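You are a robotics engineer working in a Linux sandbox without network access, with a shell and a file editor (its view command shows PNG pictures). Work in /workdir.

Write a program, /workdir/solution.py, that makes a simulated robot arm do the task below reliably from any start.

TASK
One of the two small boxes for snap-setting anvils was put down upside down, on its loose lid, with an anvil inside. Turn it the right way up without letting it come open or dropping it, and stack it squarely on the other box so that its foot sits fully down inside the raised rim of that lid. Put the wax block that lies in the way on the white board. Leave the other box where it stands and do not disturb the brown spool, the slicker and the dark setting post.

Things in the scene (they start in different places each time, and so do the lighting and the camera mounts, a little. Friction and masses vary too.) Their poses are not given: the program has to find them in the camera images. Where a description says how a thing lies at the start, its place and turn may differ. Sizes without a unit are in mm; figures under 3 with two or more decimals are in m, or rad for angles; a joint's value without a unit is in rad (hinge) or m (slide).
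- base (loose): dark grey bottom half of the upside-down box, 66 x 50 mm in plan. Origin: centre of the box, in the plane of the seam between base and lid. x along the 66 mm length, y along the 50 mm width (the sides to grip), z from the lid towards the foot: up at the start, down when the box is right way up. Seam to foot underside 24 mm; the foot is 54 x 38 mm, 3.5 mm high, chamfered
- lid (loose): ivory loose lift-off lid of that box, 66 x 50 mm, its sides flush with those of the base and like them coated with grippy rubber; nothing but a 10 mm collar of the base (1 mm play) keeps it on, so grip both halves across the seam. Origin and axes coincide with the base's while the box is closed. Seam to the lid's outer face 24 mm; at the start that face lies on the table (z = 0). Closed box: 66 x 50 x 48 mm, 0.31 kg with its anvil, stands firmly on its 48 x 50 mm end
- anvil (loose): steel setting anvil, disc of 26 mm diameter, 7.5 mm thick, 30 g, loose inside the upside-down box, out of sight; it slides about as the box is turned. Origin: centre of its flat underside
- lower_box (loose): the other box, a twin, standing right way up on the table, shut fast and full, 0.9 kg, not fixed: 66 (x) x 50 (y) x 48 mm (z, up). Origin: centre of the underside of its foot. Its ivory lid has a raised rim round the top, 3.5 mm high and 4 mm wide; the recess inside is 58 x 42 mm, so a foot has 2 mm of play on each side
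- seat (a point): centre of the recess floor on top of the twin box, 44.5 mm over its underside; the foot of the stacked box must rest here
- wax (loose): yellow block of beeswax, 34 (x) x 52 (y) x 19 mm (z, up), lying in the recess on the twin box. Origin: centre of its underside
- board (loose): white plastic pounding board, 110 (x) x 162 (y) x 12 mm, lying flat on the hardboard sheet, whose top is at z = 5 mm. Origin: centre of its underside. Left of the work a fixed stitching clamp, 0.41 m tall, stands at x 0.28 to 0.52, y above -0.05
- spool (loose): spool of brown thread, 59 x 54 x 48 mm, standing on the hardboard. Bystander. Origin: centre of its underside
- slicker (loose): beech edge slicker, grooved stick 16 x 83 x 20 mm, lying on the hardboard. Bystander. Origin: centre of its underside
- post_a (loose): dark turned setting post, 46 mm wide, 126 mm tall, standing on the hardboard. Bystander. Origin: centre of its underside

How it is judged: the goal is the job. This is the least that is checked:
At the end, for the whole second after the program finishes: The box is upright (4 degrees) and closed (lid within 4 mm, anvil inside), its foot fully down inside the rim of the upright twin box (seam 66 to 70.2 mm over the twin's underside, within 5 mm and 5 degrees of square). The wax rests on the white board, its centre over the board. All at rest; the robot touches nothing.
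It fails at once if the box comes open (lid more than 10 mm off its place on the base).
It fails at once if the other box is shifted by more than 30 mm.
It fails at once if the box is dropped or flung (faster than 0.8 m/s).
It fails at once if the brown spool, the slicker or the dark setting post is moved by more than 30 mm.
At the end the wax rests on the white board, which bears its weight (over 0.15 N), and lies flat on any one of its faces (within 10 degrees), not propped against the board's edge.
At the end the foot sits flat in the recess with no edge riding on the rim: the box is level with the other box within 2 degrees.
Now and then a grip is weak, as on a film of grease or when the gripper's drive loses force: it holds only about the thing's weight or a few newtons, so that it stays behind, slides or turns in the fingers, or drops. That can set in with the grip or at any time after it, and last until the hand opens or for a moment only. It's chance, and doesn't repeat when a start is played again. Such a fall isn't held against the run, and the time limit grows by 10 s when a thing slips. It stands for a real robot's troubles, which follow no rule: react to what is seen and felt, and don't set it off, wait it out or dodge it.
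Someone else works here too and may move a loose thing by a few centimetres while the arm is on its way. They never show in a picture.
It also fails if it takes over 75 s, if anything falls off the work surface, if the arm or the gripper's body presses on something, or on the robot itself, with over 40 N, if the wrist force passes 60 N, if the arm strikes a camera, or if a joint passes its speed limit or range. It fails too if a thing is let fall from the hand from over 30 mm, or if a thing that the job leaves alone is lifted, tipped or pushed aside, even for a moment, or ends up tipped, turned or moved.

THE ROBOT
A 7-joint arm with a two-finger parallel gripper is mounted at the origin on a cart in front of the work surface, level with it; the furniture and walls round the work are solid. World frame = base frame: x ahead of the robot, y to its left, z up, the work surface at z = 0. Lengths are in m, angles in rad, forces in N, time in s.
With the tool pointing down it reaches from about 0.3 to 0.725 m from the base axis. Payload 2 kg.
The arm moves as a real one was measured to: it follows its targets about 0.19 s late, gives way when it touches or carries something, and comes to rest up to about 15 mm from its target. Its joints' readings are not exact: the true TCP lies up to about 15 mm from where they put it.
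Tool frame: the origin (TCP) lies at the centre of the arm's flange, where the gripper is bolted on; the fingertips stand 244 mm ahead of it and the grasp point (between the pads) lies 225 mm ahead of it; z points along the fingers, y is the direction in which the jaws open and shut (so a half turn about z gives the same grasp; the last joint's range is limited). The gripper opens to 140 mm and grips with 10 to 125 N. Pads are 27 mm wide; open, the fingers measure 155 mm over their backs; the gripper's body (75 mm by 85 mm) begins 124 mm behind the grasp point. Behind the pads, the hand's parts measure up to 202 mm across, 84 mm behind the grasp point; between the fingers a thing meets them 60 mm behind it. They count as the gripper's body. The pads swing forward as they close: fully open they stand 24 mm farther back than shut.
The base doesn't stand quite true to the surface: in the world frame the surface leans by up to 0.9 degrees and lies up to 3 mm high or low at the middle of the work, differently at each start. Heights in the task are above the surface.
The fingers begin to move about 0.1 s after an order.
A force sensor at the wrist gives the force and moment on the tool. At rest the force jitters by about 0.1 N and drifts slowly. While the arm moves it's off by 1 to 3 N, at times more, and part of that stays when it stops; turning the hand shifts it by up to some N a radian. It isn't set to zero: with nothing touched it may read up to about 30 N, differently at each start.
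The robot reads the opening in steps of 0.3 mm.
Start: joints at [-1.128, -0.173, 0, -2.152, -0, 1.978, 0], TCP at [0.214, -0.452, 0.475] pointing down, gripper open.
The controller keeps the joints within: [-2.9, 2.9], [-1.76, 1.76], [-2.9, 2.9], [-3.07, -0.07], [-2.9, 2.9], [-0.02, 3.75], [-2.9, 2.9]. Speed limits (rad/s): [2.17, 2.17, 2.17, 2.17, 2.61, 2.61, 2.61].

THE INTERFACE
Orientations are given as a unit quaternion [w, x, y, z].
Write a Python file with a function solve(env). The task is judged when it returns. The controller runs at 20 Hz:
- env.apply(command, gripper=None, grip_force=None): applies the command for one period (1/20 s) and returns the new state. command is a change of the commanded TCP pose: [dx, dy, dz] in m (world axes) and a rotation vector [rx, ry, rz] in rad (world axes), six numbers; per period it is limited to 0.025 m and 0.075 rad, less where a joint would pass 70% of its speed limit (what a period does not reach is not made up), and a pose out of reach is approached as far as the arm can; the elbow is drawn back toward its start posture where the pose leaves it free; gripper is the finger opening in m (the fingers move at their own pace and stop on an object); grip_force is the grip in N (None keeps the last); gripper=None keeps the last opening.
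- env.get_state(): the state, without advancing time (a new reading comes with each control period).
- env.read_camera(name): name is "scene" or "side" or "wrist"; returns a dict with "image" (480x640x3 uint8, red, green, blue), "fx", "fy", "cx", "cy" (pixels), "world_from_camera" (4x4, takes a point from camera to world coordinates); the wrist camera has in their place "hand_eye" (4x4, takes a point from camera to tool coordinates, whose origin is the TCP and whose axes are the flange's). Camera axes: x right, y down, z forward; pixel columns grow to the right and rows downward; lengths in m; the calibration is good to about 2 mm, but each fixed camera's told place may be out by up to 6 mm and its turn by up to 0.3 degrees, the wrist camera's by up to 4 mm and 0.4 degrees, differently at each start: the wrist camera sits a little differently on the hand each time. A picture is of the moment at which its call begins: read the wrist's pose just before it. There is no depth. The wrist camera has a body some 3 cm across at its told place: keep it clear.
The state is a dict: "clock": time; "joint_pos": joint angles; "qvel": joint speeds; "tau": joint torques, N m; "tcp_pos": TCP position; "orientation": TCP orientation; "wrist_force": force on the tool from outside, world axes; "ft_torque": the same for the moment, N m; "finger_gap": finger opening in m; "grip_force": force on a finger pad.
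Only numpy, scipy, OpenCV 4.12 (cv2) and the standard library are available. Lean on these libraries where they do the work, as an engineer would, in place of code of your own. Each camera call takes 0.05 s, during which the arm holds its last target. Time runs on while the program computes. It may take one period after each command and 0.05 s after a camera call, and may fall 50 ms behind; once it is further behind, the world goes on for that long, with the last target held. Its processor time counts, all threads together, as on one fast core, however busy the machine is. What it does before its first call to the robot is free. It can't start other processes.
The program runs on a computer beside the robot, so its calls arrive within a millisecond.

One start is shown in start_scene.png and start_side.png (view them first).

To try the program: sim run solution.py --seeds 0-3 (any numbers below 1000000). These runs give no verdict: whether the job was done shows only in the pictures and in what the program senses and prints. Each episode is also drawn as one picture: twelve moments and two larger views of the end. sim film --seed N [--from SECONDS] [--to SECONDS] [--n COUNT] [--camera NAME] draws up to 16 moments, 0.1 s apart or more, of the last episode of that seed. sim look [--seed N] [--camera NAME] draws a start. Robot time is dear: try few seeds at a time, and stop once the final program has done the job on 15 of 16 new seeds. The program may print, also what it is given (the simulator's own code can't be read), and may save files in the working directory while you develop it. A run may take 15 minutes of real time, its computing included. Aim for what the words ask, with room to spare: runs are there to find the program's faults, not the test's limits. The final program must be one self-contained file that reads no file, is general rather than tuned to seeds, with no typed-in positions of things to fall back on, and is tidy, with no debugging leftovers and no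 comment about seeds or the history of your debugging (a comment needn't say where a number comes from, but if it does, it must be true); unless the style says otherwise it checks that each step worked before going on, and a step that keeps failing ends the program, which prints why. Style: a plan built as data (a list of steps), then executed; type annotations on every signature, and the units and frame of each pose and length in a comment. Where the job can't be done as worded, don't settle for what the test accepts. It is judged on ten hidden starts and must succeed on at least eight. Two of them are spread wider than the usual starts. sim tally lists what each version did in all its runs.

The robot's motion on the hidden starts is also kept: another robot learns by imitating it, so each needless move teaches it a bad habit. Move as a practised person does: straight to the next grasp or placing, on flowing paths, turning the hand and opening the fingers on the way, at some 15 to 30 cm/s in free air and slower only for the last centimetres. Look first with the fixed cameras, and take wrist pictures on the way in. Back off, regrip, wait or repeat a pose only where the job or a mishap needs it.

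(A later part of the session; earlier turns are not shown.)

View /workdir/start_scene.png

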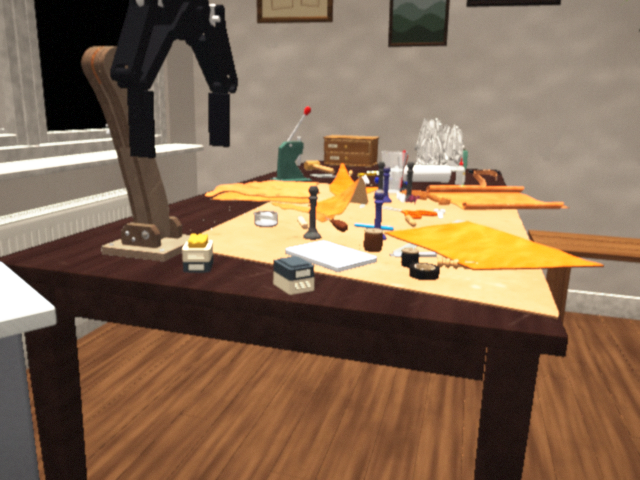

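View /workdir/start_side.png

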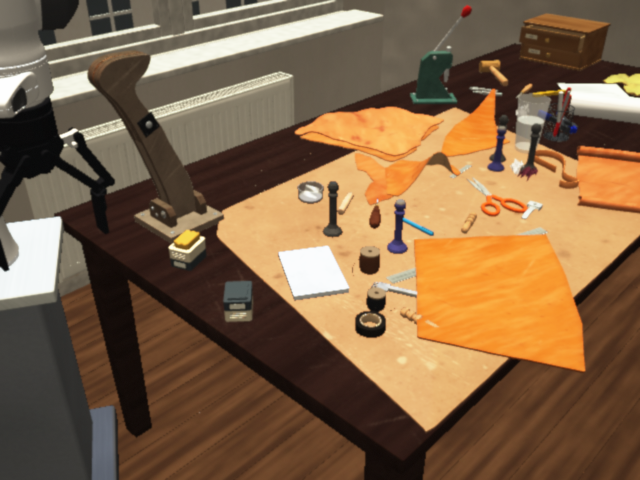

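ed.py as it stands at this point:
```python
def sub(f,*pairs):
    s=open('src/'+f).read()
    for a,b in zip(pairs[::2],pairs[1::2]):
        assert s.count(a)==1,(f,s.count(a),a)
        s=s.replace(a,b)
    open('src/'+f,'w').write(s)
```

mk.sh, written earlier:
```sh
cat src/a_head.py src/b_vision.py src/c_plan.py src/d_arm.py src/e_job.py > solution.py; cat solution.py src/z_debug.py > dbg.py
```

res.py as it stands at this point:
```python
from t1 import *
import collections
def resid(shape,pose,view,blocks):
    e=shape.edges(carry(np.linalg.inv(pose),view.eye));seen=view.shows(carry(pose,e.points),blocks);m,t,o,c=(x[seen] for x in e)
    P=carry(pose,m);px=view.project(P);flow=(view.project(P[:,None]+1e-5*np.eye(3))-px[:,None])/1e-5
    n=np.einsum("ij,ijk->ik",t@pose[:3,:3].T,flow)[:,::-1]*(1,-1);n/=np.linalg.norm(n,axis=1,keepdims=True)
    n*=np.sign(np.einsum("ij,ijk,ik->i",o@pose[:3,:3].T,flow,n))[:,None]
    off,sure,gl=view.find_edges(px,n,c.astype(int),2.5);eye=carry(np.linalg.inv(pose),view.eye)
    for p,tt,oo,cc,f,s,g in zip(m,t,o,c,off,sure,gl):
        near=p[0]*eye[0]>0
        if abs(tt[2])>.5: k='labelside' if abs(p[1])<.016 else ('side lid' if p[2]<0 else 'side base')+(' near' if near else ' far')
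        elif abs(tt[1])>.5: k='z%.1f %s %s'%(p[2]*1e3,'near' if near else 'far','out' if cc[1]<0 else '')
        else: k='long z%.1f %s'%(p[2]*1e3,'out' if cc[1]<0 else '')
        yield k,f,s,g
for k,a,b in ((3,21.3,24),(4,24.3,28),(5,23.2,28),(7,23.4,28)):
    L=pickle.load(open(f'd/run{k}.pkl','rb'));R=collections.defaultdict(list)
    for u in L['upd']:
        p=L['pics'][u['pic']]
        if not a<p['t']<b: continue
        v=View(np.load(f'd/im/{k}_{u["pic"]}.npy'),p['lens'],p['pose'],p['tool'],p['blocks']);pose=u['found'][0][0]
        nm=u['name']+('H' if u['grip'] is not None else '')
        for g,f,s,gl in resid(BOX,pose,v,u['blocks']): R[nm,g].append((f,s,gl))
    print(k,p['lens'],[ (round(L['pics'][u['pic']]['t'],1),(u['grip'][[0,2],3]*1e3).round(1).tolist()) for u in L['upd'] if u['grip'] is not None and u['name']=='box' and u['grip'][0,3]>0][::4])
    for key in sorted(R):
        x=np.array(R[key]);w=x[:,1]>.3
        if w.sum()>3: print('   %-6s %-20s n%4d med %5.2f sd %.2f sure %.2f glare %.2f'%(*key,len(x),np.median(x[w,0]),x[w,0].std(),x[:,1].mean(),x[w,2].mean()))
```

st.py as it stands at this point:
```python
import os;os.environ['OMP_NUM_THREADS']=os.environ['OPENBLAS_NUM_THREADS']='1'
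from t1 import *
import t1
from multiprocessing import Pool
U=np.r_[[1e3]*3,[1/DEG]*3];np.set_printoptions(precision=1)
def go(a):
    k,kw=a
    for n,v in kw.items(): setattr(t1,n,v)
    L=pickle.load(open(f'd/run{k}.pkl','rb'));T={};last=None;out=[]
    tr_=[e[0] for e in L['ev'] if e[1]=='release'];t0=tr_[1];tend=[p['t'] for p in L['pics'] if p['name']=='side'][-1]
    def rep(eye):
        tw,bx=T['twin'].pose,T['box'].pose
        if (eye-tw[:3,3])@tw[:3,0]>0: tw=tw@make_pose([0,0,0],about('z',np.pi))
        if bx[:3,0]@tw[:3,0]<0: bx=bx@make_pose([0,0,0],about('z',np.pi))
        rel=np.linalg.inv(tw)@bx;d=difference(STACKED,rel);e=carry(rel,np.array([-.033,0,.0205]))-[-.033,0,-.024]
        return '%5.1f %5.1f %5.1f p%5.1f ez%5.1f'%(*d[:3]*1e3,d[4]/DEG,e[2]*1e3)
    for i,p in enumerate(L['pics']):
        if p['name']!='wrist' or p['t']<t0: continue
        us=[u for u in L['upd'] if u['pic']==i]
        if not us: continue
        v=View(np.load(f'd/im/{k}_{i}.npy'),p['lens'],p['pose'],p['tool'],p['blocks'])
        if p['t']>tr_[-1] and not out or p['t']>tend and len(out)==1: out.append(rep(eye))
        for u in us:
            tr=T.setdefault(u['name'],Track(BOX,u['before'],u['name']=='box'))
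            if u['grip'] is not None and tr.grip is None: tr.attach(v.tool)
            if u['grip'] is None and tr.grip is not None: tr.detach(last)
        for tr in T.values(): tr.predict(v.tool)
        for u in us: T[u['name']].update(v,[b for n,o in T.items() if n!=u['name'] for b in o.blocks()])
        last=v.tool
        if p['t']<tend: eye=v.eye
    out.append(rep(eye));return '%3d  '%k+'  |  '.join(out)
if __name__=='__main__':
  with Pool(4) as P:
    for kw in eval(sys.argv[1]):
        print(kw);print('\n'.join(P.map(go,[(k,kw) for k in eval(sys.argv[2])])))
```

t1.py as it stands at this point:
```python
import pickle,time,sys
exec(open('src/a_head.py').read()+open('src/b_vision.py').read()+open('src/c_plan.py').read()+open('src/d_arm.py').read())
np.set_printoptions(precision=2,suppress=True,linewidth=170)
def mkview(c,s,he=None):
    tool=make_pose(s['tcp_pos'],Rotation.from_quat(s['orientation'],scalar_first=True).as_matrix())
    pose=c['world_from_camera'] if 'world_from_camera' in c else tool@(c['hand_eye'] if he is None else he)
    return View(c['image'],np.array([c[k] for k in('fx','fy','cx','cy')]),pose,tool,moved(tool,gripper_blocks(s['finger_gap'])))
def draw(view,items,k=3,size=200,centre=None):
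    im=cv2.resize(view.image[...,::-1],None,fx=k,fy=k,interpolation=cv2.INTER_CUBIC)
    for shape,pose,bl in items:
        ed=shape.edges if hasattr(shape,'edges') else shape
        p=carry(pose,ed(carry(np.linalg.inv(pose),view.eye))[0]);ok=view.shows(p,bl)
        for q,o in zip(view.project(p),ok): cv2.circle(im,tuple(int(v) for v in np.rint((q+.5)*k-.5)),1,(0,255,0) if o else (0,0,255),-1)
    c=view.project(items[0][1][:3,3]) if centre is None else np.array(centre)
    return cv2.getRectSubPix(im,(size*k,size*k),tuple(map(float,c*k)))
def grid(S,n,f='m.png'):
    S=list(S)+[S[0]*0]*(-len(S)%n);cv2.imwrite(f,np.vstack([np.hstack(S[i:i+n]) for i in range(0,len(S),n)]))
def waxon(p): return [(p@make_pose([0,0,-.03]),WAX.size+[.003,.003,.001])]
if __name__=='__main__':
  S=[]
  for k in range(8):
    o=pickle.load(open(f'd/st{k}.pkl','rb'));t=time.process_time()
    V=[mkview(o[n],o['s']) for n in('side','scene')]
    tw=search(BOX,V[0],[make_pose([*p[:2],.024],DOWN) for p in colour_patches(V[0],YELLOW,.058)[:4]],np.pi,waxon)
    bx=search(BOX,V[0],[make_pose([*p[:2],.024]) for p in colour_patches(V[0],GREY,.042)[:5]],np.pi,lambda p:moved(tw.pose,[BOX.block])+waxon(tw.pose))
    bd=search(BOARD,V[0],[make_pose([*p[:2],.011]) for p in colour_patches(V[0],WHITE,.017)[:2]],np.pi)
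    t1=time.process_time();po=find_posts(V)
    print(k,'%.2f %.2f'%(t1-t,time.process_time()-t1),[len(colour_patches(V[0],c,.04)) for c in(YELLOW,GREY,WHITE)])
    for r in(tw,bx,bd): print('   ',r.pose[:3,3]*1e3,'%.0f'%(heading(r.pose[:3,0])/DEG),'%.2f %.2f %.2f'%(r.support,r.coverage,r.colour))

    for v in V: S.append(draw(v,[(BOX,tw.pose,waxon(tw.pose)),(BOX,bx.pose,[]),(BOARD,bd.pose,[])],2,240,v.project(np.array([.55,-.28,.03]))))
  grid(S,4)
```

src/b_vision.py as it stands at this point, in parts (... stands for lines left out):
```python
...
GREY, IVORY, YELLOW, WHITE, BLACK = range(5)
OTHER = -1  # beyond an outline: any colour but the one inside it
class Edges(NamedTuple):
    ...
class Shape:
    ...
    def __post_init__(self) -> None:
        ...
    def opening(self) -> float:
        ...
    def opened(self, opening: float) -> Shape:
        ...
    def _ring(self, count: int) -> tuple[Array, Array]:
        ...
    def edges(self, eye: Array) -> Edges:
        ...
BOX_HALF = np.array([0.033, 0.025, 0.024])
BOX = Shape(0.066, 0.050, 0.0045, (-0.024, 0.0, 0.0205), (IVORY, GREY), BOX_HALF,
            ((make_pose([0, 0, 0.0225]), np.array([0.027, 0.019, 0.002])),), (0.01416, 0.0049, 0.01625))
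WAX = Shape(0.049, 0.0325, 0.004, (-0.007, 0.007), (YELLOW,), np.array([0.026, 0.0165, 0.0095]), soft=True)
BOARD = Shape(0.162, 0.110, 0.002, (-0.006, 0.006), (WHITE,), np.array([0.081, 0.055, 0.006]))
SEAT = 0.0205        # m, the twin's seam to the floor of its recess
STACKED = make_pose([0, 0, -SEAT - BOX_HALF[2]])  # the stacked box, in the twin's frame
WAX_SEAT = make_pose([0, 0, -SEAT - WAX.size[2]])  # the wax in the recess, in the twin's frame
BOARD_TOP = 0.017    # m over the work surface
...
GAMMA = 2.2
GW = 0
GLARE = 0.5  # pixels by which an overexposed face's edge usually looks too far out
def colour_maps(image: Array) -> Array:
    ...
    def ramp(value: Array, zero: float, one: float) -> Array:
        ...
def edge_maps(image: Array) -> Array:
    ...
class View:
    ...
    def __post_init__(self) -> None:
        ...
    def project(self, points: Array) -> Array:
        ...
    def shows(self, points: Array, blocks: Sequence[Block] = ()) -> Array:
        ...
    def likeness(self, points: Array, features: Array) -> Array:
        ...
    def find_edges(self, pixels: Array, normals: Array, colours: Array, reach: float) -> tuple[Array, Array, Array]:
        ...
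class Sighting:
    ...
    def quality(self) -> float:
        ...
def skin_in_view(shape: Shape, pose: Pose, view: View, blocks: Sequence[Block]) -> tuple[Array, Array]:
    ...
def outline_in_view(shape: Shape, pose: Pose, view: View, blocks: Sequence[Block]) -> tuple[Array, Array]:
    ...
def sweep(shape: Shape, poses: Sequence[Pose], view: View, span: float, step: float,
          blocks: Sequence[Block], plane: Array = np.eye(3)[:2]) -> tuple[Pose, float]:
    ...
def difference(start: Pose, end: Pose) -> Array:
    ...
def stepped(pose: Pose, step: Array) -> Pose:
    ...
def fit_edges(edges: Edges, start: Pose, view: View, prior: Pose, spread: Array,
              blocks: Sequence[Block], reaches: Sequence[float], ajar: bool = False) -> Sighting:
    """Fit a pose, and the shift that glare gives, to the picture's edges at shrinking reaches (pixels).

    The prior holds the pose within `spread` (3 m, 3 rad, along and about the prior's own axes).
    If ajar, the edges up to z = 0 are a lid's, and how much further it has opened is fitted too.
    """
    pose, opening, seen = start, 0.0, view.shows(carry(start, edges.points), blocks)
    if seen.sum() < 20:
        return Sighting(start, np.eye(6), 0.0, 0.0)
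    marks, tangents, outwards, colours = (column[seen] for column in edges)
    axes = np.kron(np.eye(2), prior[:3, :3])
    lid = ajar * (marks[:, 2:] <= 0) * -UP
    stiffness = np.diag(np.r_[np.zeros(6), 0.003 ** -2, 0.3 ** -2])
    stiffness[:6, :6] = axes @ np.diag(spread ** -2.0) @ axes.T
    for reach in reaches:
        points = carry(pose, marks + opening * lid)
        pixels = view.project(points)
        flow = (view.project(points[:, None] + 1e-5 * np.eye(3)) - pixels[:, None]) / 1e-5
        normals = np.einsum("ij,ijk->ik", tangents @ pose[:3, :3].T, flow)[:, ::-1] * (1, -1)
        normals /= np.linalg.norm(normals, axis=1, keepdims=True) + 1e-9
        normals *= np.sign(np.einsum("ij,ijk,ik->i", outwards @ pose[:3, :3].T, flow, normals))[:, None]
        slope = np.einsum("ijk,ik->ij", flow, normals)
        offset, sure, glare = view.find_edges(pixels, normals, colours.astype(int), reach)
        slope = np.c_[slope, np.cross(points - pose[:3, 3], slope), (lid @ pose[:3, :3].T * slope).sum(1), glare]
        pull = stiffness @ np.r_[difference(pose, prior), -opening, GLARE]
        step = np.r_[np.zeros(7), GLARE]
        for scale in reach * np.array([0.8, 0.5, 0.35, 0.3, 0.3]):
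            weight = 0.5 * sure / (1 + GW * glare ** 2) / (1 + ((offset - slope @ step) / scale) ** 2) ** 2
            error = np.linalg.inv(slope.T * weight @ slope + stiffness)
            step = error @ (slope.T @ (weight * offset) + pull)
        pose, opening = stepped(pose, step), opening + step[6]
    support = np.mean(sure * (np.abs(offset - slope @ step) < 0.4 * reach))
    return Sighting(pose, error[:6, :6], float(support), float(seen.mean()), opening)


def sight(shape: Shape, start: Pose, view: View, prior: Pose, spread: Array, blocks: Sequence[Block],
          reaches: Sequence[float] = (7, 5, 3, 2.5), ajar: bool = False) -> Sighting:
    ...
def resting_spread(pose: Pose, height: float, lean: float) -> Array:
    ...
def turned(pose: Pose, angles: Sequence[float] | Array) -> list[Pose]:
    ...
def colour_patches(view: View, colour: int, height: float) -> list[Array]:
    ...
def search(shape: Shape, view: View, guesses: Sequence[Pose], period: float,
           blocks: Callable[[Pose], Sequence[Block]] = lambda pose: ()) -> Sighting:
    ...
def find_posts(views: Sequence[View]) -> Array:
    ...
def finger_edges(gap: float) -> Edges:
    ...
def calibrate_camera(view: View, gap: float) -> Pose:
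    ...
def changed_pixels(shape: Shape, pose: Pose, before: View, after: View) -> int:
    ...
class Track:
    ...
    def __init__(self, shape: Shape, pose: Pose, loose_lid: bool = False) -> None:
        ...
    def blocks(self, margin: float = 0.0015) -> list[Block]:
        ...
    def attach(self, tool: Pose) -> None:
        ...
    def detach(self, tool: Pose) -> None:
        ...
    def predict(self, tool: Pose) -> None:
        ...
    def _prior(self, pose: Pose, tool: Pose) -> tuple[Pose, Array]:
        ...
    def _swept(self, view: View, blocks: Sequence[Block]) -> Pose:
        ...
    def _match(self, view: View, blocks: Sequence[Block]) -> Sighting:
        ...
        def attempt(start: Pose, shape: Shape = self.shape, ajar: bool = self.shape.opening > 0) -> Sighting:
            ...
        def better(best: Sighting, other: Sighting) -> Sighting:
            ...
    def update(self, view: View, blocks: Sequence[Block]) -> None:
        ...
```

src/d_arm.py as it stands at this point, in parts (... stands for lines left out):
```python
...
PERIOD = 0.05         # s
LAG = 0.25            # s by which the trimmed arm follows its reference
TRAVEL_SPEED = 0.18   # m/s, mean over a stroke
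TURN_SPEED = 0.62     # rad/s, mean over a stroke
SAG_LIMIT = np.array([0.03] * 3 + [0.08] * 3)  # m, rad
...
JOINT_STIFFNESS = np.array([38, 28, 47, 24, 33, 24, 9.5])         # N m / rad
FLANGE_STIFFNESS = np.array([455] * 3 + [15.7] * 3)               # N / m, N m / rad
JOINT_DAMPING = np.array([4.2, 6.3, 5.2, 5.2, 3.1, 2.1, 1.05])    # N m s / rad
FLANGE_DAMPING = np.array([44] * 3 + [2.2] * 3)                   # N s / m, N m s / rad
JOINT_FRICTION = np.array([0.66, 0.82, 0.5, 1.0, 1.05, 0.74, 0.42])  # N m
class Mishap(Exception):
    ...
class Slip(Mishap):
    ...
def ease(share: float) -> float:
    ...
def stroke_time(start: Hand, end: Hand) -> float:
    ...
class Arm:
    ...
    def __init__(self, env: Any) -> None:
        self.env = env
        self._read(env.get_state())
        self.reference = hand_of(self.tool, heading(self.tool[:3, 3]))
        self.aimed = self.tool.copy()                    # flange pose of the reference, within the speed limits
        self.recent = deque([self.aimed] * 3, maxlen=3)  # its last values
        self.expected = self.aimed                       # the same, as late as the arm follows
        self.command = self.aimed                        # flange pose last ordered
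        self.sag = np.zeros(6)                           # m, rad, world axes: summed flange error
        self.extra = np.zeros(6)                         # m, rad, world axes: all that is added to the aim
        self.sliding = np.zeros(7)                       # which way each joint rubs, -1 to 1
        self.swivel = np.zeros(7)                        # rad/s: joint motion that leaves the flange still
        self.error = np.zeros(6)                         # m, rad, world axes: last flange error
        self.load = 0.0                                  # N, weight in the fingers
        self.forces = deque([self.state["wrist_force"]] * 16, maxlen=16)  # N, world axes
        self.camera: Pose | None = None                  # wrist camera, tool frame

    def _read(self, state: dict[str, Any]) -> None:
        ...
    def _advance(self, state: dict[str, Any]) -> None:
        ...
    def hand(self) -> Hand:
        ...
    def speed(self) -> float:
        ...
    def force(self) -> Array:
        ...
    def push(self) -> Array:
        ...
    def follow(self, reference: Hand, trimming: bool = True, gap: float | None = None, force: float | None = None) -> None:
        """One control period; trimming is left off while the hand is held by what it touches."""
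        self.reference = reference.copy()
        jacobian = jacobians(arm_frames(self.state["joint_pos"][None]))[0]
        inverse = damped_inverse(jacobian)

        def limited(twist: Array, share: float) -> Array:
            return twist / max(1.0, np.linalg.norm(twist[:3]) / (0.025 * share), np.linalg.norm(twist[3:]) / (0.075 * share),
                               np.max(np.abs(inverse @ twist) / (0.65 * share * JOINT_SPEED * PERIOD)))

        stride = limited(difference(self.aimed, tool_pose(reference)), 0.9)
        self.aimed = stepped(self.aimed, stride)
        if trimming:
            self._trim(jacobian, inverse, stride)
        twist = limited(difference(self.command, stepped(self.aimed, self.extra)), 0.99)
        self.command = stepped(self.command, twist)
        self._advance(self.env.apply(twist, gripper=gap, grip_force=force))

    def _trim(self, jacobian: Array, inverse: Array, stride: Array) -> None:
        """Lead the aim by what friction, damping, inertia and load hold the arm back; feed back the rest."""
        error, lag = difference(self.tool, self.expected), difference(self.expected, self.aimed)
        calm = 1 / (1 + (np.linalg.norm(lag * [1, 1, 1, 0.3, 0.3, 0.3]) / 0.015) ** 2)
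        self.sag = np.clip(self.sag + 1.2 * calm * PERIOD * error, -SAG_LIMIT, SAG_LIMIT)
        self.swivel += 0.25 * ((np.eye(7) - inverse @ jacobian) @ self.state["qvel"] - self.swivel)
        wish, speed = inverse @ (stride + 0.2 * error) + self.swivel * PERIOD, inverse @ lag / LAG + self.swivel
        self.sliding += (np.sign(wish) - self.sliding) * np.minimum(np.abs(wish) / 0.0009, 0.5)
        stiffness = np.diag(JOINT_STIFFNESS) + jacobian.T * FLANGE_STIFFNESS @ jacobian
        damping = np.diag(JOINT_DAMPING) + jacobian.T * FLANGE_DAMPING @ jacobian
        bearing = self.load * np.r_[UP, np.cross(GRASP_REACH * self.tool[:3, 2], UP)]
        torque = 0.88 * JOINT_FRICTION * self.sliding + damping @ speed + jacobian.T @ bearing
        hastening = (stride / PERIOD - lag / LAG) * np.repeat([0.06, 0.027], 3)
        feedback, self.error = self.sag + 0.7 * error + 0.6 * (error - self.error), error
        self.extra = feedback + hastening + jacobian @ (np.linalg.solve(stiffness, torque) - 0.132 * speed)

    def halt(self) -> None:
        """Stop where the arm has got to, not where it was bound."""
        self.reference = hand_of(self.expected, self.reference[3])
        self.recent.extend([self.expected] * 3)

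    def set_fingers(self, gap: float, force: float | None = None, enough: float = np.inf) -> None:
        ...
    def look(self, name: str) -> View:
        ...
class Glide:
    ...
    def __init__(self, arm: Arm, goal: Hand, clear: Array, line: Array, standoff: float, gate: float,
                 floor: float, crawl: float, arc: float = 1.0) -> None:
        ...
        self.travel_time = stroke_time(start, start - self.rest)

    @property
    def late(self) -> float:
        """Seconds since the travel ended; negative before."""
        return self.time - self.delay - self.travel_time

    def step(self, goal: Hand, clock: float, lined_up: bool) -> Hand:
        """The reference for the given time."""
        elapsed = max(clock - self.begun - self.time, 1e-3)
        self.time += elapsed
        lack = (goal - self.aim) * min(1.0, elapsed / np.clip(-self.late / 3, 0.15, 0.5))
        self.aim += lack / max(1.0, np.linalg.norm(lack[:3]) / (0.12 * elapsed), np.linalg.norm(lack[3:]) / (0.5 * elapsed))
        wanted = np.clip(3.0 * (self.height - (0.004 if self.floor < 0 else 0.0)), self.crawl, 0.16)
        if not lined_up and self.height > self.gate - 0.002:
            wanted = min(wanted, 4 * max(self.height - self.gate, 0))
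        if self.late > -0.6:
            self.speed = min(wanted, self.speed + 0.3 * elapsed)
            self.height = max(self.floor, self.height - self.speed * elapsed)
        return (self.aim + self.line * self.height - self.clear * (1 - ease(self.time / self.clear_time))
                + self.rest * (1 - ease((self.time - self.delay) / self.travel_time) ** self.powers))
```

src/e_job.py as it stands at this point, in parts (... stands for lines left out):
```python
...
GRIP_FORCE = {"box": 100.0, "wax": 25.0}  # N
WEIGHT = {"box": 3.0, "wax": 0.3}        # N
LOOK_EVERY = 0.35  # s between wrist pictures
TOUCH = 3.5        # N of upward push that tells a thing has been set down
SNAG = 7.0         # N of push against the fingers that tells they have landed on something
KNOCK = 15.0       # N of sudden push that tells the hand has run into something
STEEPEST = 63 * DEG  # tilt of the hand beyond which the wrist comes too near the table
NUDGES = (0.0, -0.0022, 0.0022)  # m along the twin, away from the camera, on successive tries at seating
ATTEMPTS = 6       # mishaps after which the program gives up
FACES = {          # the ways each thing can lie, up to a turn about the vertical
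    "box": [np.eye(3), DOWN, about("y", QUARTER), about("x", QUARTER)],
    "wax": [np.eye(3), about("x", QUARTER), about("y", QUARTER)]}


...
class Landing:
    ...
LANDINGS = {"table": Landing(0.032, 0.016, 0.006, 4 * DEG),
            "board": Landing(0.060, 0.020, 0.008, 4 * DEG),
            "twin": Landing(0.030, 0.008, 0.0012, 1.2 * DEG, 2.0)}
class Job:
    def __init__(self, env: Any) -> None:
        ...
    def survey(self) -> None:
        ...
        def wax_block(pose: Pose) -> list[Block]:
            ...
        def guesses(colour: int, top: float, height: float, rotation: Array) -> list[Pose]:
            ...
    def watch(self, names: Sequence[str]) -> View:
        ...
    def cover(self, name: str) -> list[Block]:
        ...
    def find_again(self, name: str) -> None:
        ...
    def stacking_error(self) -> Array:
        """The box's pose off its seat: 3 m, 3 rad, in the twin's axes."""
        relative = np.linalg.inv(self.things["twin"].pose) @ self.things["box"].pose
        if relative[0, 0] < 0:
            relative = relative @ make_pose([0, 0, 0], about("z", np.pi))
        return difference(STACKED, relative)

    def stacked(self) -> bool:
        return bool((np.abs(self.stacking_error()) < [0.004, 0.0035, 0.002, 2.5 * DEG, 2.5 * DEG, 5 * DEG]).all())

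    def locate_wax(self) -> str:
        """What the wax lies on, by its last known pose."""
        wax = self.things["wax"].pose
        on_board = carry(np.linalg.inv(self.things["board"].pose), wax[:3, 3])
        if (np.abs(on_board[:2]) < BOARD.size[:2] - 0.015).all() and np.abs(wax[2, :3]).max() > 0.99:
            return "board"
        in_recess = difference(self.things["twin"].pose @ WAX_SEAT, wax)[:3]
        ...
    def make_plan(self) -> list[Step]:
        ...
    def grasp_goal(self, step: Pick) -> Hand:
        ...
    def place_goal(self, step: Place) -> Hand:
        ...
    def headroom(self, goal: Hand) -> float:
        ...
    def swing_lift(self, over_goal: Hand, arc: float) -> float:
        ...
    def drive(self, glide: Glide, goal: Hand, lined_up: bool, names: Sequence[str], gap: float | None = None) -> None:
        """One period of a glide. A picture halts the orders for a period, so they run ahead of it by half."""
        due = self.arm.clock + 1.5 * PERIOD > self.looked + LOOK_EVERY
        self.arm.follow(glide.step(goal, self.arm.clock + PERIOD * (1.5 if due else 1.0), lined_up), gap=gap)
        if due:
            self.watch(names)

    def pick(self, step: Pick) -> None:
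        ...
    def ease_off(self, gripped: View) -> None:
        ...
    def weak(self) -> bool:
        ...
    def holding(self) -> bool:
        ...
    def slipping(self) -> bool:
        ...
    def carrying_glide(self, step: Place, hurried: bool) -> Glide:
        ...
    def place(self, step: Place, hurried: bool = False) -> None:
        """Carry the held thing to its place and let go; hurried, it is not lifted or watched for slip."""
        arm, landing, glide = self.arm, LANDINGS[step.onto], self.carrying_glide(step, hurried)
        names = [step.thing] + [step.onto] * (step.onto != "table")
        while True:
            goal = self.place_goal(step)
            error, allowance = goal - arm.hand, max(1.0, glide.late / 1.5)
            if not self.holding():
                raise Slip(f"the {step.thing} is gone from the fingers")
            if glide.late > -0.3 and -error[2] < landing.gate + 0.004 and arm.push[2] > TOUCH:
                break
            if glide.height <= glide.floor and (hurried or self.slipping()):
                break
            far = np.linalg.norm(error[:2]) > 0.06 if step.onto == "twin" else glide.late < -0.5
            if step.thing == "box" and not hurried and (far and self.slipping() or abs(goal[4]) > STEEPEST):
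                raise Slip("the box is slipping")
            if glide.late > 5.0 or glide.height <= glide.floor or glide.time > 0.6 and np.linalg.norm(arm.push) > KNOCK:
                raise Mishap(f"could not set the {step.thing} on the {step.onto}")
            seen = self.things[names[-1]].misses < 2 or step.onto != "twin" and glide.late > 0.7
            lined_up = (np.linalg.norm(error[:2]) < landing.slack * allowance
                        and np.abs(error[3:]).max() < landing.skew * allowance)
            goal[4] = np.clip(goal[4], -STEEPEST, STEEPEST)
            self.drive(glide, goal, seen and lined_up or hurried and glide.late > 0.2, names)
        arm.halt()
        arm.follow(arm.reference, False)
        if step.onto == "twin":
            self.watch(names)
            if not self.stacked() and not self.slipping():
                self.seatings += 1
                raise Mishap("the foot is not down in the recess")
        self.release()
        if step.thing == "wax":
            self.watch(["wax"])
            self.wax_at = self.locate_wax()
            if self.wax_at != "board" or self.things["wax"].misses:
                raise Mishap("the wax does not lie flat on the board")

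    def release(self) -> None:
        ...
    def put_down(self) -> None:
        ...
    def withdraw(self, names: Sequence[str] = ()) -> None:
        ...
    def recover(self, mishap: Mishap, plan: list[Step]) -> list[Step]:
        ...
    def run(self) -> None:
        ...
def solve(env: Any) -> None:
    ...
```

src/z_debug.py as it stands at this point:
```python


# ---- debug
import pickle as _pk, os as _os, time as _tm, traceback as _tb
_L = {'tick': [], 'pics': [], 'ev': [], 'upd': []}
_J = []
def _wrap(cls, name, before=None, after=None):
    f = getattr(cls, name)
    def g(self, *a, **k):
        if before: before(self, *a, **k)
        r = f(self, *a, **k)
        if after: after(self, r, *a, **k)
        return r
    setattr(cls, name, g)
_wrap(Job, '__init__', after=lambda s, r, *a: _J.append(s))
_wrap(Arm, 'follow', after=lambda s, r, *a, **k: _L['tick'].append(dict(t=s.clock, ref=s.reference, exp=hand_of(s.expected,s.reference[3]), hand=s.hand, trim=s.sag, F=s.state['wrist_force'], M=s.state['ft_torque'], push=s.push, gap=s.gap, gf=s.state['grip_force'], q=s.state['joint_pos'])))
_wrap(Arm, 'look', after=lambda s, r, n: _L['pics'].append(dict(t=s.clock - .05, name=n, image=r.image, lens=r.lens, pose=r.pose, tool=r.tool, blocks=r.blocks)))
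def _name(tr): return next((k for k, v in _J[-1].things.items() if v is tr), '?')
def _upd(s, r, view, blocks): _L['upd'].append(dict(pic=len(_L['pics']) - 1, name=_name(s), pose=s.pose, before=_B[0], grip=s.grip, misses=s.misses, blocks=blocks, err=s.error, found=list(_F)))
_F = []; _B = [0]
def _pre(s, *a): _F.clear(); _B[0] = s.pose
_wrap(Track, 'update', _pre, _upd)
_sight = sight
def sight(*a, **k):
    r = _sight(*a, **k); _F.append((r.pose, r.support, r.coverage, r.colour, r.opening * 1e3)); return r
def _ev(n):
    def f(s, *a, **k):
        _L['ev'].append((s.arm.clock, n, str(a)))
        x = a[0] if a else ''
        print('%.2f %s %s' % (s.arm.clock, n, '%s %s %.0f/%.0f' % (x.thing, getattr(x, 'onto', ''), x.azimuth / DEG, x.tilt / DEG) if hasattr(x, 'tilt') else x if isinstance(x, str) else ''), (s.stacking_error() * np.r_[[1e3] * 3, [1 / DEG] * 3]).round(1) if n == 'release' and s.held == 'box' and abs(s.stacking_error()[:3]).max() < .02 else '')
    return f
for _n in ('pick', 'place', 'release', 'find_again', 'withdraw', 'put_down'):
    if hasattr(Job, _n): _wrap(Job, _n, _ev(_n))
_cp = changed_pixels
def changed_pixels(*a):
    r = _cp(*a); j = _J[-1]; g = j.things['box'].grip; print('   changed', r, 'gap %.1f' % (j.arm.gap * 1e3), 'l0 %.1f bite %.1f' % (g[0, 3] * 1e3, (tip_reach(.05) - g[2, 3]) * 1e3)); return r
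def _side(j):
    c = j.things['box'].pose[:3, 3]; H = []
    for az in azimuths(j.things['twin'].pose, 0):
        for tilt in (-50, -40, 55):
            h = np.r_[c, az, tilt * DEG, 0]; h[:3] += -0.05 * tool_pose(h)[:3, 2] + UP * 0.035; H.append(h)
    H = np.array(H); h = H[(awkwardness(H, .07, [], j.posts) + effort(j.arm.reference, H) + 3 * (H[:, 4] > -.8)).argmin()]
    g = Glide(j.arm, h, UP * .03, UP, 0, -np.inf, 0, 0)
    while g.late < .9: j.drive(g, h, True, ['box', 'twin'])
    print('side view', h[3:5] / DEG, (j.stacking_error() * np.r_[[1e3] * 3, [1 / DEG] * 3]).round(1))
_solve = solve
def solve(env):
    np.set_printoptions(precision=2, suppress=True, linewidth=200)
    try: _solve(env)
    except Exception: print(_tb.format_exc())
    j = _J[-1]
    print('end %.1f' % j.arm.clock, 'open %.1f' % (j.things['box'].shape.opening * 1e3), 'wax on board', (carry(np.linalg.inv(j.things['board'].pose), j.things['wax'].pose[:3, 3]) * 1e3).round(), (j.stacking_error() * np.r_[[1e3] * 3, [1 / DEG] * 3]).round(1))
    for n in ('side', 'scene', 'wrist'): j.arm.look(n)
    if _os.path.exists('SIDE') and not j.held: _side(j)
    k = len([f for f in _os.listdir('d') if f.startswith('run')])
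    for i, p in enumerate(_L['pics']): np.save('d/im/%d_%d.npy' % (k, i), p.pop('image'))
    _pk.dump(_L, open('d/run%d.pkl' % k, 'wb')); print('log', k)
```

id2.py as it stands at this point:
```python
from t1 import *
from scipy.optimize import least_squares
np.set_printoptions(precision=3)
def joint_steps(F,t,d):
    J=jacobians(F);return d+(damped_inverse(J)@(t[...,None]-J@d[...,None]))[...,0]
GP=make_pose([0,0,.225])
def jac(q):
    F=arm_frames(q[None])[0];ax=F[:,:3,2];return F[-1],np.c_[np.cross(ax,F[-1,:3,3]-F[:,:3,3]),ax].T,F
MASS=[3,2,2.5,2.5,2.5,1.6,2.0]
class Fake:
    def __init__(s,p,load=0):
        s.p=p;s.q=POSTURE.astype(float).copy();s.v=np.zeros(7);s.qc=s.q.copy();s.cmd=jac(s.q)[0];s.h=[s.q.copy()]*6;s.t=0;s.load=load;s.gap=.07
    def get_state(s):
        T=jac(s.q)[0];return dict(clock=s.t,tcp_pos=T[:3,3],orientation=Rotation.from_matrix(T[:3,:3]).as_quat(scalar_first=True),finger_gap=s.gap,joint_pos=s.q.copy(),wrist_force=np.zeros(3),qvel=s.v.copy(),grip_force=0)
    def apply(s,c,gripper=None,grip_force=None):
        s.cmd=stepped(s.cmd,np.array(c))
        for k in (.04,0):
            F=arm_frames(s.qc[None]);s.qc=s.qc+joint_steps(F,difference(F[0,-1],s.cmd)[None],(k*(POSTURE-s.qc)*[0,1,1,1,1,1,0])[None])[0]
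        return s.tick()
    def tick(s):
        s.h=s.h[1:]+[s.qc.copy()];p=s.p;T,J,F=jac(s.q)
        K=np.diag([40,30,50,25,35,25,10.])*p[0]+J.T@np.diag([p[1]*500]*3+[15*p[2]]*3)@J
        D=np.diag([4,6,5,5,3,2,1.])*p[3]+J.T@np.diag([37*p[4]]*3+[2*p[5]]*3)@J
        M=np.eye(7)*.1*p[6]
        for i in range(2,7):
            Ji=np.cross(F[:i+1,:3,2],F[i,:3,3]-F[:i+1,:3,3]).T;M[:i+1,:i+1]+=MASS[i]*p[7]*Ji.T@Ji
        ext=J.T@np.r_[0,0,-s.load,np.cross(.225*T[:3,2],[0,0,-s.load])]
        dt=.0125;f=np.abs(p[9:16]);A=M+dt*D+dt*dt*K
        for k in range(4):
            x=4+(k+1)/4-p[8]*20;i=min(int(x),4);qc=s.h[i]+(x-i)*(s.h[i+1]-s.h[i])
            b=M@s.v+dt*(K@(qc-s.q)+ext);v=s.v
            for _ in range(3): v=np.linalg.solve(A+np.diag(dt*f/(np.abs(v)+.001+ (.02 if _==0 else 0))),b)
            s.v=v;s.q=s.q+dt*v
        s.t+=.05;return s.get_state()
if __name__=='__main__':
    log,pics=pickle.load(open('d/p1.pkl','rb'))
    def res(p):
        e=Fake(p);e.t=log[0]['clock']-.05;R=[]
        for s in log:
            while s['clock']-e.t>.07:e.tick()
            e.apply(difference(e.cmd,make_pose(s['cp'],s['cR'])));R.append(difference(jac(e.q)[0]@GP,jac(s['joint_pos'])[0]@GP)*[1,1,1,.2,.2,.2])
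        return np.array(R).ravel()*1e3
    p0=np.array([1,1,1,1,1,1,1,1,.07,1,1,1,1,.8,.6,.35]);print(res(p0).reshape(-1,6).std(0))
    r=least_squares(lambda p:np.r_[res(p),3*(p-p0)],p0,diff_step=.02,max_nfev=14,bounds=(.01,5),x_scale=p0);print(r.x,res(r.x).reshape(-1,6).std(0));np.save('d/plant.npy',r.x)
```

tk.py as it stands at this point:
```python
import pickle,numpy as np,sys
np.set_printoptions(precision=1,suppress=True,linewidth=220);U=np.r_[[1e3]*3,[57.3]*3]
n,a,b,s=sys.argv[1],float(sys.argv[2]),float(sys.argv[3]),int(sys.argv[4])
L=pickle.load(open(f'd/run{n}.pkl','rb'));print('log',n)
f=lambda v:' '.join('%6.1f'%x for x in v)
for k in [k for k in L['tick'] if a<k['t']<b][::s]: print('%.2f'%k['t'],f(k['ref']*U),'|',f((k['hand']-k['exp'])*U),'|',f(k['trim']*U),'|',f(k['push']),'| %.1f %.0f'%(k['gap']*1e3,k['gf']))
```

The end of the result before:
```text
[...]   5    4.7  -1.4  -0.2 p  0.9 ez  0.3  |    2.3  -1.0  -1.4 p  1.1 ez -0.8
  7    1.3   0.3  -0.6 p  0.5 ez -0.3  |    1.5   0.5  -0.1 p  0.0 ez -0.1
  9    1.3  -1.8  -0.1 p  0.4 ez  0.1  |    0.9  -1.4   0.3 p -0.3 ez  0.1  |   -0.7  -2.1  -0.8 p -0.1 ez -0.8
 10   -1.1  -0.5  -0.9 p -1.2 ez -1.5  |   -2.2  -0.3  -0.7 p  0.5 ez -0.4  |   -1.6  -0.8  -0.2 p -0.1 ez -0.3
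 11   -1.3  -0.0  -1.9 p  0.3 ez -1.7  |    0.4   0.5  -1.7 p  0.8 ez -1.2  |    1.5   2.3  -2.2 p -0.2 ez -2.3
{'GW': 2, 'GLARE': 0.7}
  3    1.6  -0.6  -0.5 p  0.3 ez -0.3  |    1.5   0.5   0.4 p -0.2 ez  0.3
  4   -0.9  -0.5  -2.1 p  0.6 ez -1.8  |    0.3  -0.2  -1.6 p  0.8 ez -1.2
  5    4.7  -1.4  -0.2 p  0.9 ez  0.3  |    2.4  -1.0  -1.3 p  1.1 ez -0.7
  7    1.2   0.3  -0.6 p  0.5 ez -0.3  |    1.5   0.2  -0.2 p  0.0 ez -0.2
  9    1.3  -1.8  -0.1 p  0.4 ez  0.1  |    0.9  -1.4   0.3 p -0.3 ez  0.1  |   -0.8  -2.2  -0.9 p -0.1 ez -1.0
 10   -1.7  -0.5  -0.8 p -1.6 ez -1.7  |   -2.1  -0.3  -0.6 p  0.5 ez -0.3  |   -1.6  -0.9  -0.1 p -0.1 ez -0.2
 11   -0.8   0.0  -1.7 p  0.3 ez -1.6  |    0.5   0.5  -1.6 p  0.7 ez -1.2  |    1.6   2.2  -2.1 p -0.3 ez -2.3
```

```bash
cd /workdir && cat > dist.py <<'EOF'
from t1 import *
from scipy.optimize import minimize_scalar
for k in (3,4,11,5,7,9,10):
    L=pickle.load(open(f'd/run{k}.pkl','rb'));K=[]
    for i,p in enumerate(L['pics']):
        if p['name']!='wrist' or i%2: continue
        im=np.load(f'd/im/{k}_{i}.npy');g=cv2.cvtColor(im,cv2.COLOR_RGB2GRAY);e=cv2.Canny(g,40,90);f=p['lens']
        ls=cv2.HoughLinesP(e,1,np.pi/360,120,minLineLength=260,maxLineGap=6)
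        for l in ([] if ls is None else ls[:4,0]):
            a,b=l[:2].astype(float),l[2:].astype(float);t=(b-a)/np.linalg.norm(b-a);n=np.array([-t[1],t[0]]);P=a+np.linspace(0,1,120)[:,None]*(b-a)
            s=np.arange(-4,4.1,.5);pr=cv2.remap(g.astype(np.float32),(P[:,None]+s[:,None]*n).astype(np.float32),None,cv2.INTER_LINEAR);d=np.abs(np.diff(pr,axis=1))**2
            Q=(P+((d*(s[:-1]+.25)).sum(1)/(d.sum(1)+1e-9))[:,None]*n-f[2:])/f[:2]
            def r(k1):
                W=Q*(1-k1*(Q**2).sum(1,keepdims=True));W=W-W.mean(0);sv=np.linalg.svd(W)[1];return sv[1]/sv[0]*np.linalg.norm(b-a)*.29
            o=minimize_scalar(r,bounds=(-.3,.3),method='bounded')
            if o.fun<.2 and r(o.x+.03)>2*o.fun: K.append(o.x)
    print(k,f,len(K),np.percentile(K,[25,50,75]).round(3).tolist() if K else '')
EOF
python3 dist.py
cat > res2.py <<'EOF'
exec(open('res.py').read().split('for k,a,b in')[0])
for k,a,b in ((11,33.7,34.8),(11,37,38.2),(4,26.8,27.7)):
    L=pickle.load(open(f'd/run{k}.pkl','rb'));R=collections.defaultdict(list)
    for u in L['upd']:
        p=L['pics'][u['pic']]
        if not a<p['t']<b: continue
        v=View(np.load(f'd/im/{k}_{u["pic"]}.npy'),p['lens'],p['pose'],p['tool'],p['blocks'])
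        r=sight(BOX,u['pose'],v,u['pose'],np.array([.05]*3+[.3]*3),u['blocks']);pose=r.pose
        print(u['name'],pose[:3,3]*1e3,Rotation.from_matrix(pose[:3,:3]).as_euler('ZYX')/DEG,np.sqrt(np.diag(r.error))*np.r_[[1e3]*3,[57]*3])
        for g,f,s,gl in resid(BOX,pose,v,u['blocks']): R[u['name'],g].append((f,s,gl))
    for key in sorted(R):
        x=np.array(R[key]);w=x[:,1]>.3
        if w.sum()>3: print('   %-6s %-20s n%4d med %5.2f sd %.2f sure %.2f glare %.2f'%(*key,len(x),np.median(x[w,0]),x[w,0].std(),x[:,1].mean(),x[w,2].mean()))
EOF
python3 res2.py
```

```text
3 [347.48 347.48 315.59 236.65] 2 [0.0, 0.001, 0.002]
4 [347.48 347.48 315.59 236.65] 0 
11 [347.48 347.48 315.59 236.65] 0 
5 [347.48 347.48 315.59 236.65] 2 [-0.001, -0.0, -0.0]
7 [347.48 347.48 315.59 236.65] 10 [-0.0, 0.0, 0.001]
9 [347.48 347.48 315.59 236.65] 4 [-0.001, -0.001, -0.0]
10 [347.48 347.48 315.59 236.65] 4 [0.001, 0.001, 0.001]
box [ 556.61 -458.61   73.25] [-100.48   -0.51 -179.68] [0.24 0.81 0.29 0.43 0.49 0.46]
twin [ 557.04 -458.72   27.39] [ 79.78   1.14 179.6 ] [0.92 1.38 1.34 1.12 0.87 1.83]
box [ 556.74 -458.82   73.62] [-100.52   -0.63 -179.71] [0.26 0.88 0.32 0.4  0.52 0.49]
twin [ 557.3  -459.21   27.23] [ 80.12   0.31 179.49] [0.99 1.48 1.48 1.33 0.95 1.92]
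box [ 557.07 -460.23   73.99] [-100.33   -0.69 -179.4 ] [0.34 1.04 0.55 0.43 0.7  0.68]
twin [ 557.56 -460.21   25.63] [ 79.7   -4.18 179.38] [1.14 1.82 1.99 1.3  1.11 2.18]
   box    labelside            n  42 med -0.07 sd 0.09 sure 1.00 glare 0.00
   box    long z-24.0 out      n 108 med  0.49 sd 0.17 sure 0.90 glare 1.17
   box    side base near       n  48 med -0.17 sd 0.66 sure 0.97 glare 0.00
   box    side lid near        n  60 med -0.60 sd 1.19 sure 0.87 glare 0.02
   box    z-24.0 far out       n  54 med  0.16 sd 0.40 sure 0.69 glare 0.34
   box    z-24.0 near          n  54 med  0.57 sd 0.10 sure 1.00 glare 1.67
   box    z0.0 near            n  54 med -0.03 sd 0.10 sure 1.00 glare 0.00
   box    z16.2 near           n  30 med  0.40 sd 0.09 sure 1.00 glare 0.00
   box    z20.5 near out       n  22 med -0.21 sd 0.18 sure 1.00 glare -0.05
   box    z4.9 near            n  30 med -0.39 sd 0.22 sure 1.00 glare 0.00
   twin   labelside            n  42 med  0.03 sd 0.08 sure 1.00 glare 0.00
   twin   side base near       n  48 med  0.03 sd 0.72 sure 0.93 glare 0.00
   twin   side lid near        n  52 med -0.02 sd 0.30 sure 0.95 glare 0.00
   twin   z-24.0 near          n  36 med  0.59 sd 1.20 sure 1.00 glare 0.00
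   twin   z0.0 near            n  54 med -0.27 sd 0.47 sure 1.00 glare 0.00
   twin   z16.2 near           n  30 med  0.13 sd 0.10 sure 1.00 glare 0.00
   twin   z20.5 near out       n  54 med  0.03 sd 0.47 sure 1.00 glare 0.00
   twin   z4.9 near            n  30 med -0.05 sd 0.36 sure 1.00 glare 0.00
box [ 547.64 -455.83   68.57] [-100.53    0.47  179.6 ] [0.51 0.53 0.54 0.43 0.45 0.53]
twin [ 549.53 -455.45   21.46] [  80.17   -1.   -178.97] [0.96 1.05 1.63 1.09 0.97 0.87]
box [ 547.48 -456.04   67.98] [-100.48    0.57  179.52] [0.56 0.51 0.57 0.45 0.5  0.54]
twin [ 550.17 -456.27   19.81] [  79.7    -0.42 -178.98] [1.04 0.98 1.68 1.07 1.05 0.89]
box [ 547.85 -455.76   67.33] [-100.17    0.78  179.53] [0.63 0.46 0.58 0.48 0.54 0.57]
twin [ 550.67 -455.57   19.3 ] [  80.63   -1.52 -178.77] [1.21 0.85 1.74 0.85 1.14 0.83]
box [ 547.34 -454.82   66.78] [-100.92    0.36  179.5 ] [1.03 0.55 0.86 0.69 0.68 0.82]
twin [ 548.87 -452.85   21.04] [  80.25   -0.7  -179.19] [2.58 1.22 3.2  1.51 1.4  1.58]
   box    long z-24.0          n  72 med  0.62 sd 0.12 sure 1.00 glare 1.41
   box    long z-24.0 out      n  72 med  0.54 sd 0.42 sure 0.98 glare 0.82
   box    long z0.0            n  72 med  0.02 sd 0.08 sure 1.00 glare 0.00
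   box    long z20.5 out       n  72 med  0.21 sd 0.15 sure 0.91 glare 0.00
   box    side base far        n  32 med -0.43 sd 0.64 sure 0.95 glare 0.00
   box    side base near       n  32 med  0.00 sd 0.33 sure 0.83 glare 0.05
   box    side lid far         n  40 med -0.36 sd 0.24 sure 1.00 glare 0.00
   box    side lid near        n  40 med -0.63 sd 1.09 sure 0.97 glare 0.50
   box    z-24.0 far out       n  72 med  0.71 sd 0.16 sure 1.00 glare 1.25
   box    z-24.0 near          n  54 med  0.65 sd 0.19 sure 0.94 glare 1.50
   box    z0.0 near            n  54 med -0.32 sd 0.64 sure 0.95 glare 0.00
   box    z20.5 near out       n  54 med  0.08 sd 0.63 sure 0.82 glare -0.15
   twin   long z0.0            n  72 med  0.00 sd 0.07 sure 1.00 glare 0.00
   twin   long z20.5 out       n  72 med  0.03 sd 0.10 sure 1.00 glare 0.00
   twin   side base far        n  32 med  0.02 sd 1.05 sure 0.90 glare 0.00
   twin   side base near       n  32 med -0.07 sd 0.83 sure 0.52 glare 0.24
   twin   side lid far         n  32 med -0.11 sd 0.11 sure 1.00 glare 0.00
   twin   side lid near        n  40 med  0.39 sd 0.37 sure 1.00 glare 0.44
   twin   z0.0 near            n  54 med -0.08 sd 0.45 sure 0.98 glare 0.05
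   twin   z20.5 near out       n  54 med -0.57 sd 1.17 sure 0.65 glare 0.00
box [ 556.78 -457.82   73.15] [-100.18   -0.62 -179.64] [0.23 0.78 0.3  0.38 0.49 0.46]
twin [ 556.67 -457.57   25.91] [ 79.82  -2.58 179.54] [1.01 1.29 1.42 1.55 0.95 2.  ]
box [ 556.94 -458.13   73.49] [-100.19   -0.72 -179.63] [0.25 0.84 0.31 0.37 0.5  0.47]
twin [ 557.03 -458.16   26.57] [ 80.32  -1.43 179.59] [0.96 1.43 1.45 1.4  0.93 1.85]
box [ 557.27 -459.73   73.8 ] [-100.08   -0.98 -179.42] [0.38 1.04 0.59 0.47 0.73 0.74]
twin [ 557.26 -459.49   25.68] [ 80.    -3.94 179.43] [1.1  1.8  1.99 1.21 1.09 2.08]
   box    labelside            n  42 med -0.05 sd 0.07 sure 1.00 glare 0.00
   box    long z-24.0 out      n 108 med  0.50 sd 0.26 sure 0.90 glare 1.17
   box    side base near       n  48 med -0.16 sd 0.45 sure 0.97 glare 0.00
   box    side lid near        n  60 med -0.44 sd 1.26 sure 0.84 glare 0.00
   box    z-24.0 far out       n  54 med  0.10 sd 0.48 sure 0.72 glare 0.35
   box    z-24.0 near          n  54 med  0.59 sd 0.07 sure 1.00 glare 1.67
   box    z0.0 near            n  54 med  0.03 sd 0.09 sure 1.00 glare 0.00
   box    z16.2 near           n  30 med  0.29 sd 0.06 sure 1.00 glare 0.00
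   box    z20.5 near out       n  22 med -0.23 sd 0.18 sure 1.00 glare 0.00
   box    z4.9 near            n  30 med -0.16 sd 0.23 sure 1.00 glare 0.00
   twin   labelside            n  42 med  0.03 sd 0.11 sure 1.00 glare 0.00
   twin   side base near       n  48 med -0.09 sd 0.58 sure 0.93 glare 0.00
   twin   side lid near        n  52 med -0.02 sd 0.24 sure 0.97 glare 0.00
   twin   z0.0 near            n  54 med  0.42 sd 0.22 sure 1.00 glare 0.00
   twin   z16.2 near           n  30 med  0.12 sd 0.07 sure 1.00 glare 0.00
   twin   z20.5 near out       n  54 med -0.31 sd 0.32 sure 1.00 glare 0.00
   twin   z4.9 near            n  30 med -0.21 sd 0.30 sure 1.00 glare 0.00
```

```bash
cd /workdir && python3 - <<'EOF'
from ed import sub
sub('b_vision.py',' / (1 + GW * glare ** 2)','','GW = 0\n','')
sub('d_arm.py',
'''        inverse = damped_inverse(jacobian)

        def limited(twist: Array, share: float) -> Array:
            return twist / max(1.0, np.linalg.norm(twist[:3]) / (0.025 * share), np.linalg.norm(twist[3:]) / (0.075 * share),
                               np.max(np.abs(inverse @ twist) / (0.65 * share * JOINT_SPEED * PERIOD)))

        stride = limited(difference(self.aimed, tool_pose(reference)), 0.9)
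        self.aimed = stepped(self.aimed, stride)
        if trimming:
            self._trim(jacobian, inverse, stride)
        twist = limited(difference(self.command, stepped(self.aimed, self.extra)), 0.99)
''','''        inverse = damped_inverse(jacobian)
        ordered = self.state["joint_pos"] + 1.15 * inverse @ difference(self.tool, self.command)
        ahead = damped_inverse(jacobians(arm_frames(ordered[None]))[0])

        def periods(twist: Array) -> float:
            """How many the controller needs for the twist; what it cuts off an order is lost unseen."""
            return max(np.linalg.norm(twist[:3]) / 0.0245, np.linalg.norm(twist[3:]) / 0.074,
                       np.max(np.abs(ahead @ twist) / (0.58 * JOINT_SPEED * PERIOD)))

        stride = difference(self.aimed, tool_pose(reference))
        self.backlog = max(periods(stride) / 0.85 - 1, 0.0)
        stride /= 1 + self.backlog
        self.aimed = stepped(self.aimed, stride)
        if trimming:
            self._trim(jacobian, inverse, stride)
        twist = difference(self.command, stepped(self.aimed, self.extra))
        twist /= max(periods(twist), 1.0)
''',
'''        self.sag = np.zeros(6)                           # m, rad, world axes: summed flange error
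''','''        self.backlog = 0.0                               # periods by which the aim trails the reference
        self.sags = deque([np.zeros(6)], maxlen=10)      # m, rad, world axes: summed flange error, of late
''',
'''        self.sag = np.clip(self.sag + 1.2 * calm * PERIOD * error, -SAG_LIMIT, SAG_LIMIT)''',
'''        self.sags.append(np.clip(self.sags[-1] + 1.6 * calm * PERIOD * error, -SAG_LIMIT, SAG_LIMIT))''',
'self.error = self.sag + 0.7','self.error = self.sags[-1] + 0.7',
'''        """Stop where the arm has got to, not where it was bound."""
''','''        """Stop where the arm has got to, not where it was bound; what it touched was no sag."""
        self.sags.append(self.sags[0])
''',
'''    def step(self, goal: Hand, clock: float, lined_up: bool) -> Hand:
        """The reference for the given time."""
''','''    def step(self, goal: Hand, clock: float, lined_up: bool, backlog: float) -> Hand:
        """The reference for the given time; the move slows while the arm has a backlog (periods)."""
        self.begun += PERIOD * np.clip(0.4 * (backlog - 0.5), 0, 0.8)
''')
sub('e_job.py',
'''        self.arm.follow(glide.step(goal, self.arm.clock + PERIOD * (1.5 if due else 1.0), lined_up), gap=gap)''',
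'''        until = self.arm.clock + PERIOD * (1.5 if due else 1.0)
        self.arm.follow(glide.step(goal, until, lined_up, self.arm.backlog), gap=gap)''',
'(0.0, -0.0022, 0.0022)','(-0.0007, -0.003, 0.0018)',
'''    def stacked(self) -> bool:
        return bool((np.abs(self.stacking_error()) < [0.004, 0.0035, 0.002, 2.5 * DEG, 2.5 * DEG, 5 * DEG]).all())
''','''    def stacked(self) -> bool:
        """Whether the foot is in the recess: on the rim the box is 3.5 mm high if held, else 3.7 degrees aslant."""
        lean = (4.0 if self.held else 2.2) * DEG
        return bool((np.abs(self.stacking_error()) < [0.005, 0.004, 0.0026, lean, lean, 5 * DEG]).all())
''',
'''            if glide.late > -0.3 and -error[2] < landing.gate + 0.004 and arm.push[2] > TOUCH:''',
'''            descending = hurried or glide.late > -0.3 and glide.time > glide.clear_time + 0.3
            if descending and -error[2] < landing.gate + 0.004 and arm.push[2] > TOUCH:''',
'glide.time > 0.6 and','glide.time > 0.9 and')
sub('z_debug.py','trim=s.sag,','trim=s.sags[-1], backlog=s.backlog,')
s=open('id2.py').read()
s=s.replace('''        s.cmd=stepped(s.cmd,np.array(c))
''','''        c=np.array(c);F=arm_frames(s.qc[None]);d=joint_steps(F,c[None],(.04*(POSTURE-s.qc)*[0,1,1,1,1,1,0])[None])[0];r=np.abs(d/(.7*.05*JOINT_SPEED)).max();s.r.append(r)
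        s.cmd=stepped(s.cmd,c/max(r,1))
''').replace('s.gap=.07','s.gap=.07;s.r=[]')
open('id2.py','w').write(s)
EOF
cat > ct3.py <<'EOF'
from id2 import *
np.set_printoptions(precision=1,suppress=True,linewidth=200);U=np.r_[[1e3]*3,[1/DEG]*3];p=np.load('d/plant.npy')
for n in (9,10,11,5):
    T=pickle.load(open(f'd/run{n}.pkl','rb'))['tick'];e=Fake(p);e.t=T[0]['t']-.05;a=Arm(e);B=[];S=[]
    for k in T:
        while k['t']-e.t>.07: a._advance(e.tick())
        e.load=a.load=3. if k['gf']>50 else 0
        a.follow(k['ref']);B.append(a.backlog);S.append(a.sags[-1]*U)
    r=np.array(e.r);print(n,'max r %.2f n>1 %d'%(r.max(),(r>1).sum()),'backlog>0: %d >.5: %d max %.1f'%((np.array(B)>0).sum(),(np.array(B)>.5).sum(),max(B)),np.abs(S).max(0))
EOF
python3 ct3.py; sh mk.sh; sim run dbg.py --seeds 5,6,7
```

```text
9 max r 1.04 n>1 1 backlog>0: 207 >.5: 177 max 17.5 [0.7 0.6 2.  0.2 0.3 0.4]
10 max r 1.01 n>1 1 backlog>0: 192 >.5: 153 max 18.8 [0.8 0.9 1.3 0.3 0.2 0.2]
11 max r 1.16 n>1 3 backlog>0: 134 >.5: 91 max 36.5 [0.7 0.5 1.2 0.2 0.2 0.2]
5 max r 0.89 n>1 0 backlog>0: 149 >.5: 114 max 17.1 [0.4 0.5 2.  0.1 0.3 0.2]
seed 5: ran (30.17 s, 0.37 s of it while the program computed)
  peaks (forces smoothed over 0.04 s; joint_speed as a share of its limit): {'wrist_N': 6.38, 'joint_speed': 0.51}
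  printed:
    0.36 pick wax  -147/18 
    3.66 place wax board -117/18 
    5.61 release  
    5.86 pick box  -130/54 
       changed 0 gap 45.2 l0 -17.1 bite -12.5
    10.61 place box table -110/-36 
    13.81 release  
    14.01 pick box  -110/36 
       changed 0 gap 45.5 l0 17.4 bite -11.8
    17.37 place box twin 33/-54 
    23.97 release  [-0.9 -0.3 -0.7 -0.1  0.3 -0.1]
    24.17 withdraw  
    Done: the wax is on the board and the box is stacked.
    end 25.3 open -0.0 wax on board [-41.  15.  28.] [-1.5 -0.  -0.8 -0.   0.4  0.6]
    side view [122.42 -40.  ] [-1.1  0.1 -1.   0.2 -0.2  0.6]
    log 12
seed 6: ran (33.12 s, 0.47 s of it while the program computed)
  peaks (forces smoothed over 0.04 s; joint_speed as a share of its limit): {'wrist_N': 6.95, 'joint_speed': 0.6}
  printed:
    0.35 pick wax  -141/18 
    3.47 place wax board -141/18 
    6.47 release  
    6.72 pick box  -126/54 
       changed 2 gap 45.2 l0 -17.0 bite -13.4
    11.37 place box table -6/-36 
    16.82 release  
    17.02 pick box  -6/32 
       changed 0 gap 45.5 l0 14.0 bite -15.3
    21.22 place box twin 39/-58 
    26.32 release  [-0.8 -0.8 -1.8 -0.2  0.3 -0.2]
    26.52 withdraw  
    Done: the wax is on the board and the box is stacked.
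    end 27.6 open 0.0 wax on board [-21.  14.  30.] [-0.3 -0.4 -1.3  0.1 -1.7  0.1]
    side view [-50.51 -40.  ] [-2.1 -0.4 -1.6 -0.5 -1.2 -0. ]
    log 13
seed 7: stopped at 27.28 s: the arm or the gripper's body pressed on something with over 40 N (arm wrist2 on stitching_clamp_c1) (27.28 s, 0.26 s of it while the program computed)
  peaks (forces smoothed over 0.04 s; joint_speed as a share of its limit): {'wrist_N': 7.6, 'joint_speed': 0.48}
  printed:
    0.33 pick wax  -117/9 
    3.46 place wax board -117/9 
    5.71 release  
    5.96 pick box  -122/54 
       changed 2 gap 45.2 l0 -16.9 bite -13.4
    10.31 place box table 38/-36 
    16.21 release  
    16.41 pick box  38/32 
       changed 0 gap 45.8 l0 13.1 bite -12.5
    19.41 place box twin 63/-58 
    23.71 release  [-0.7 -0.8 -0.7 -0.2  0.6 -0.2]
    23.91 withdraw  
    Done: the wax is on the board and the box is stacked.
    end 25.0 open -0.0 wax on board [-39.  -2.  26.] [-1.1 -0.5 -0.8 -0.   0.5  0.3]
seed 5 drawn, picture: /workdir/pics/film_28_5.png
seed 6 drawn, picture: /workdir/pics/film_28_6.png
seed 7 drawn, picture: /workdir/pics/film_28_7.png
3 run
```

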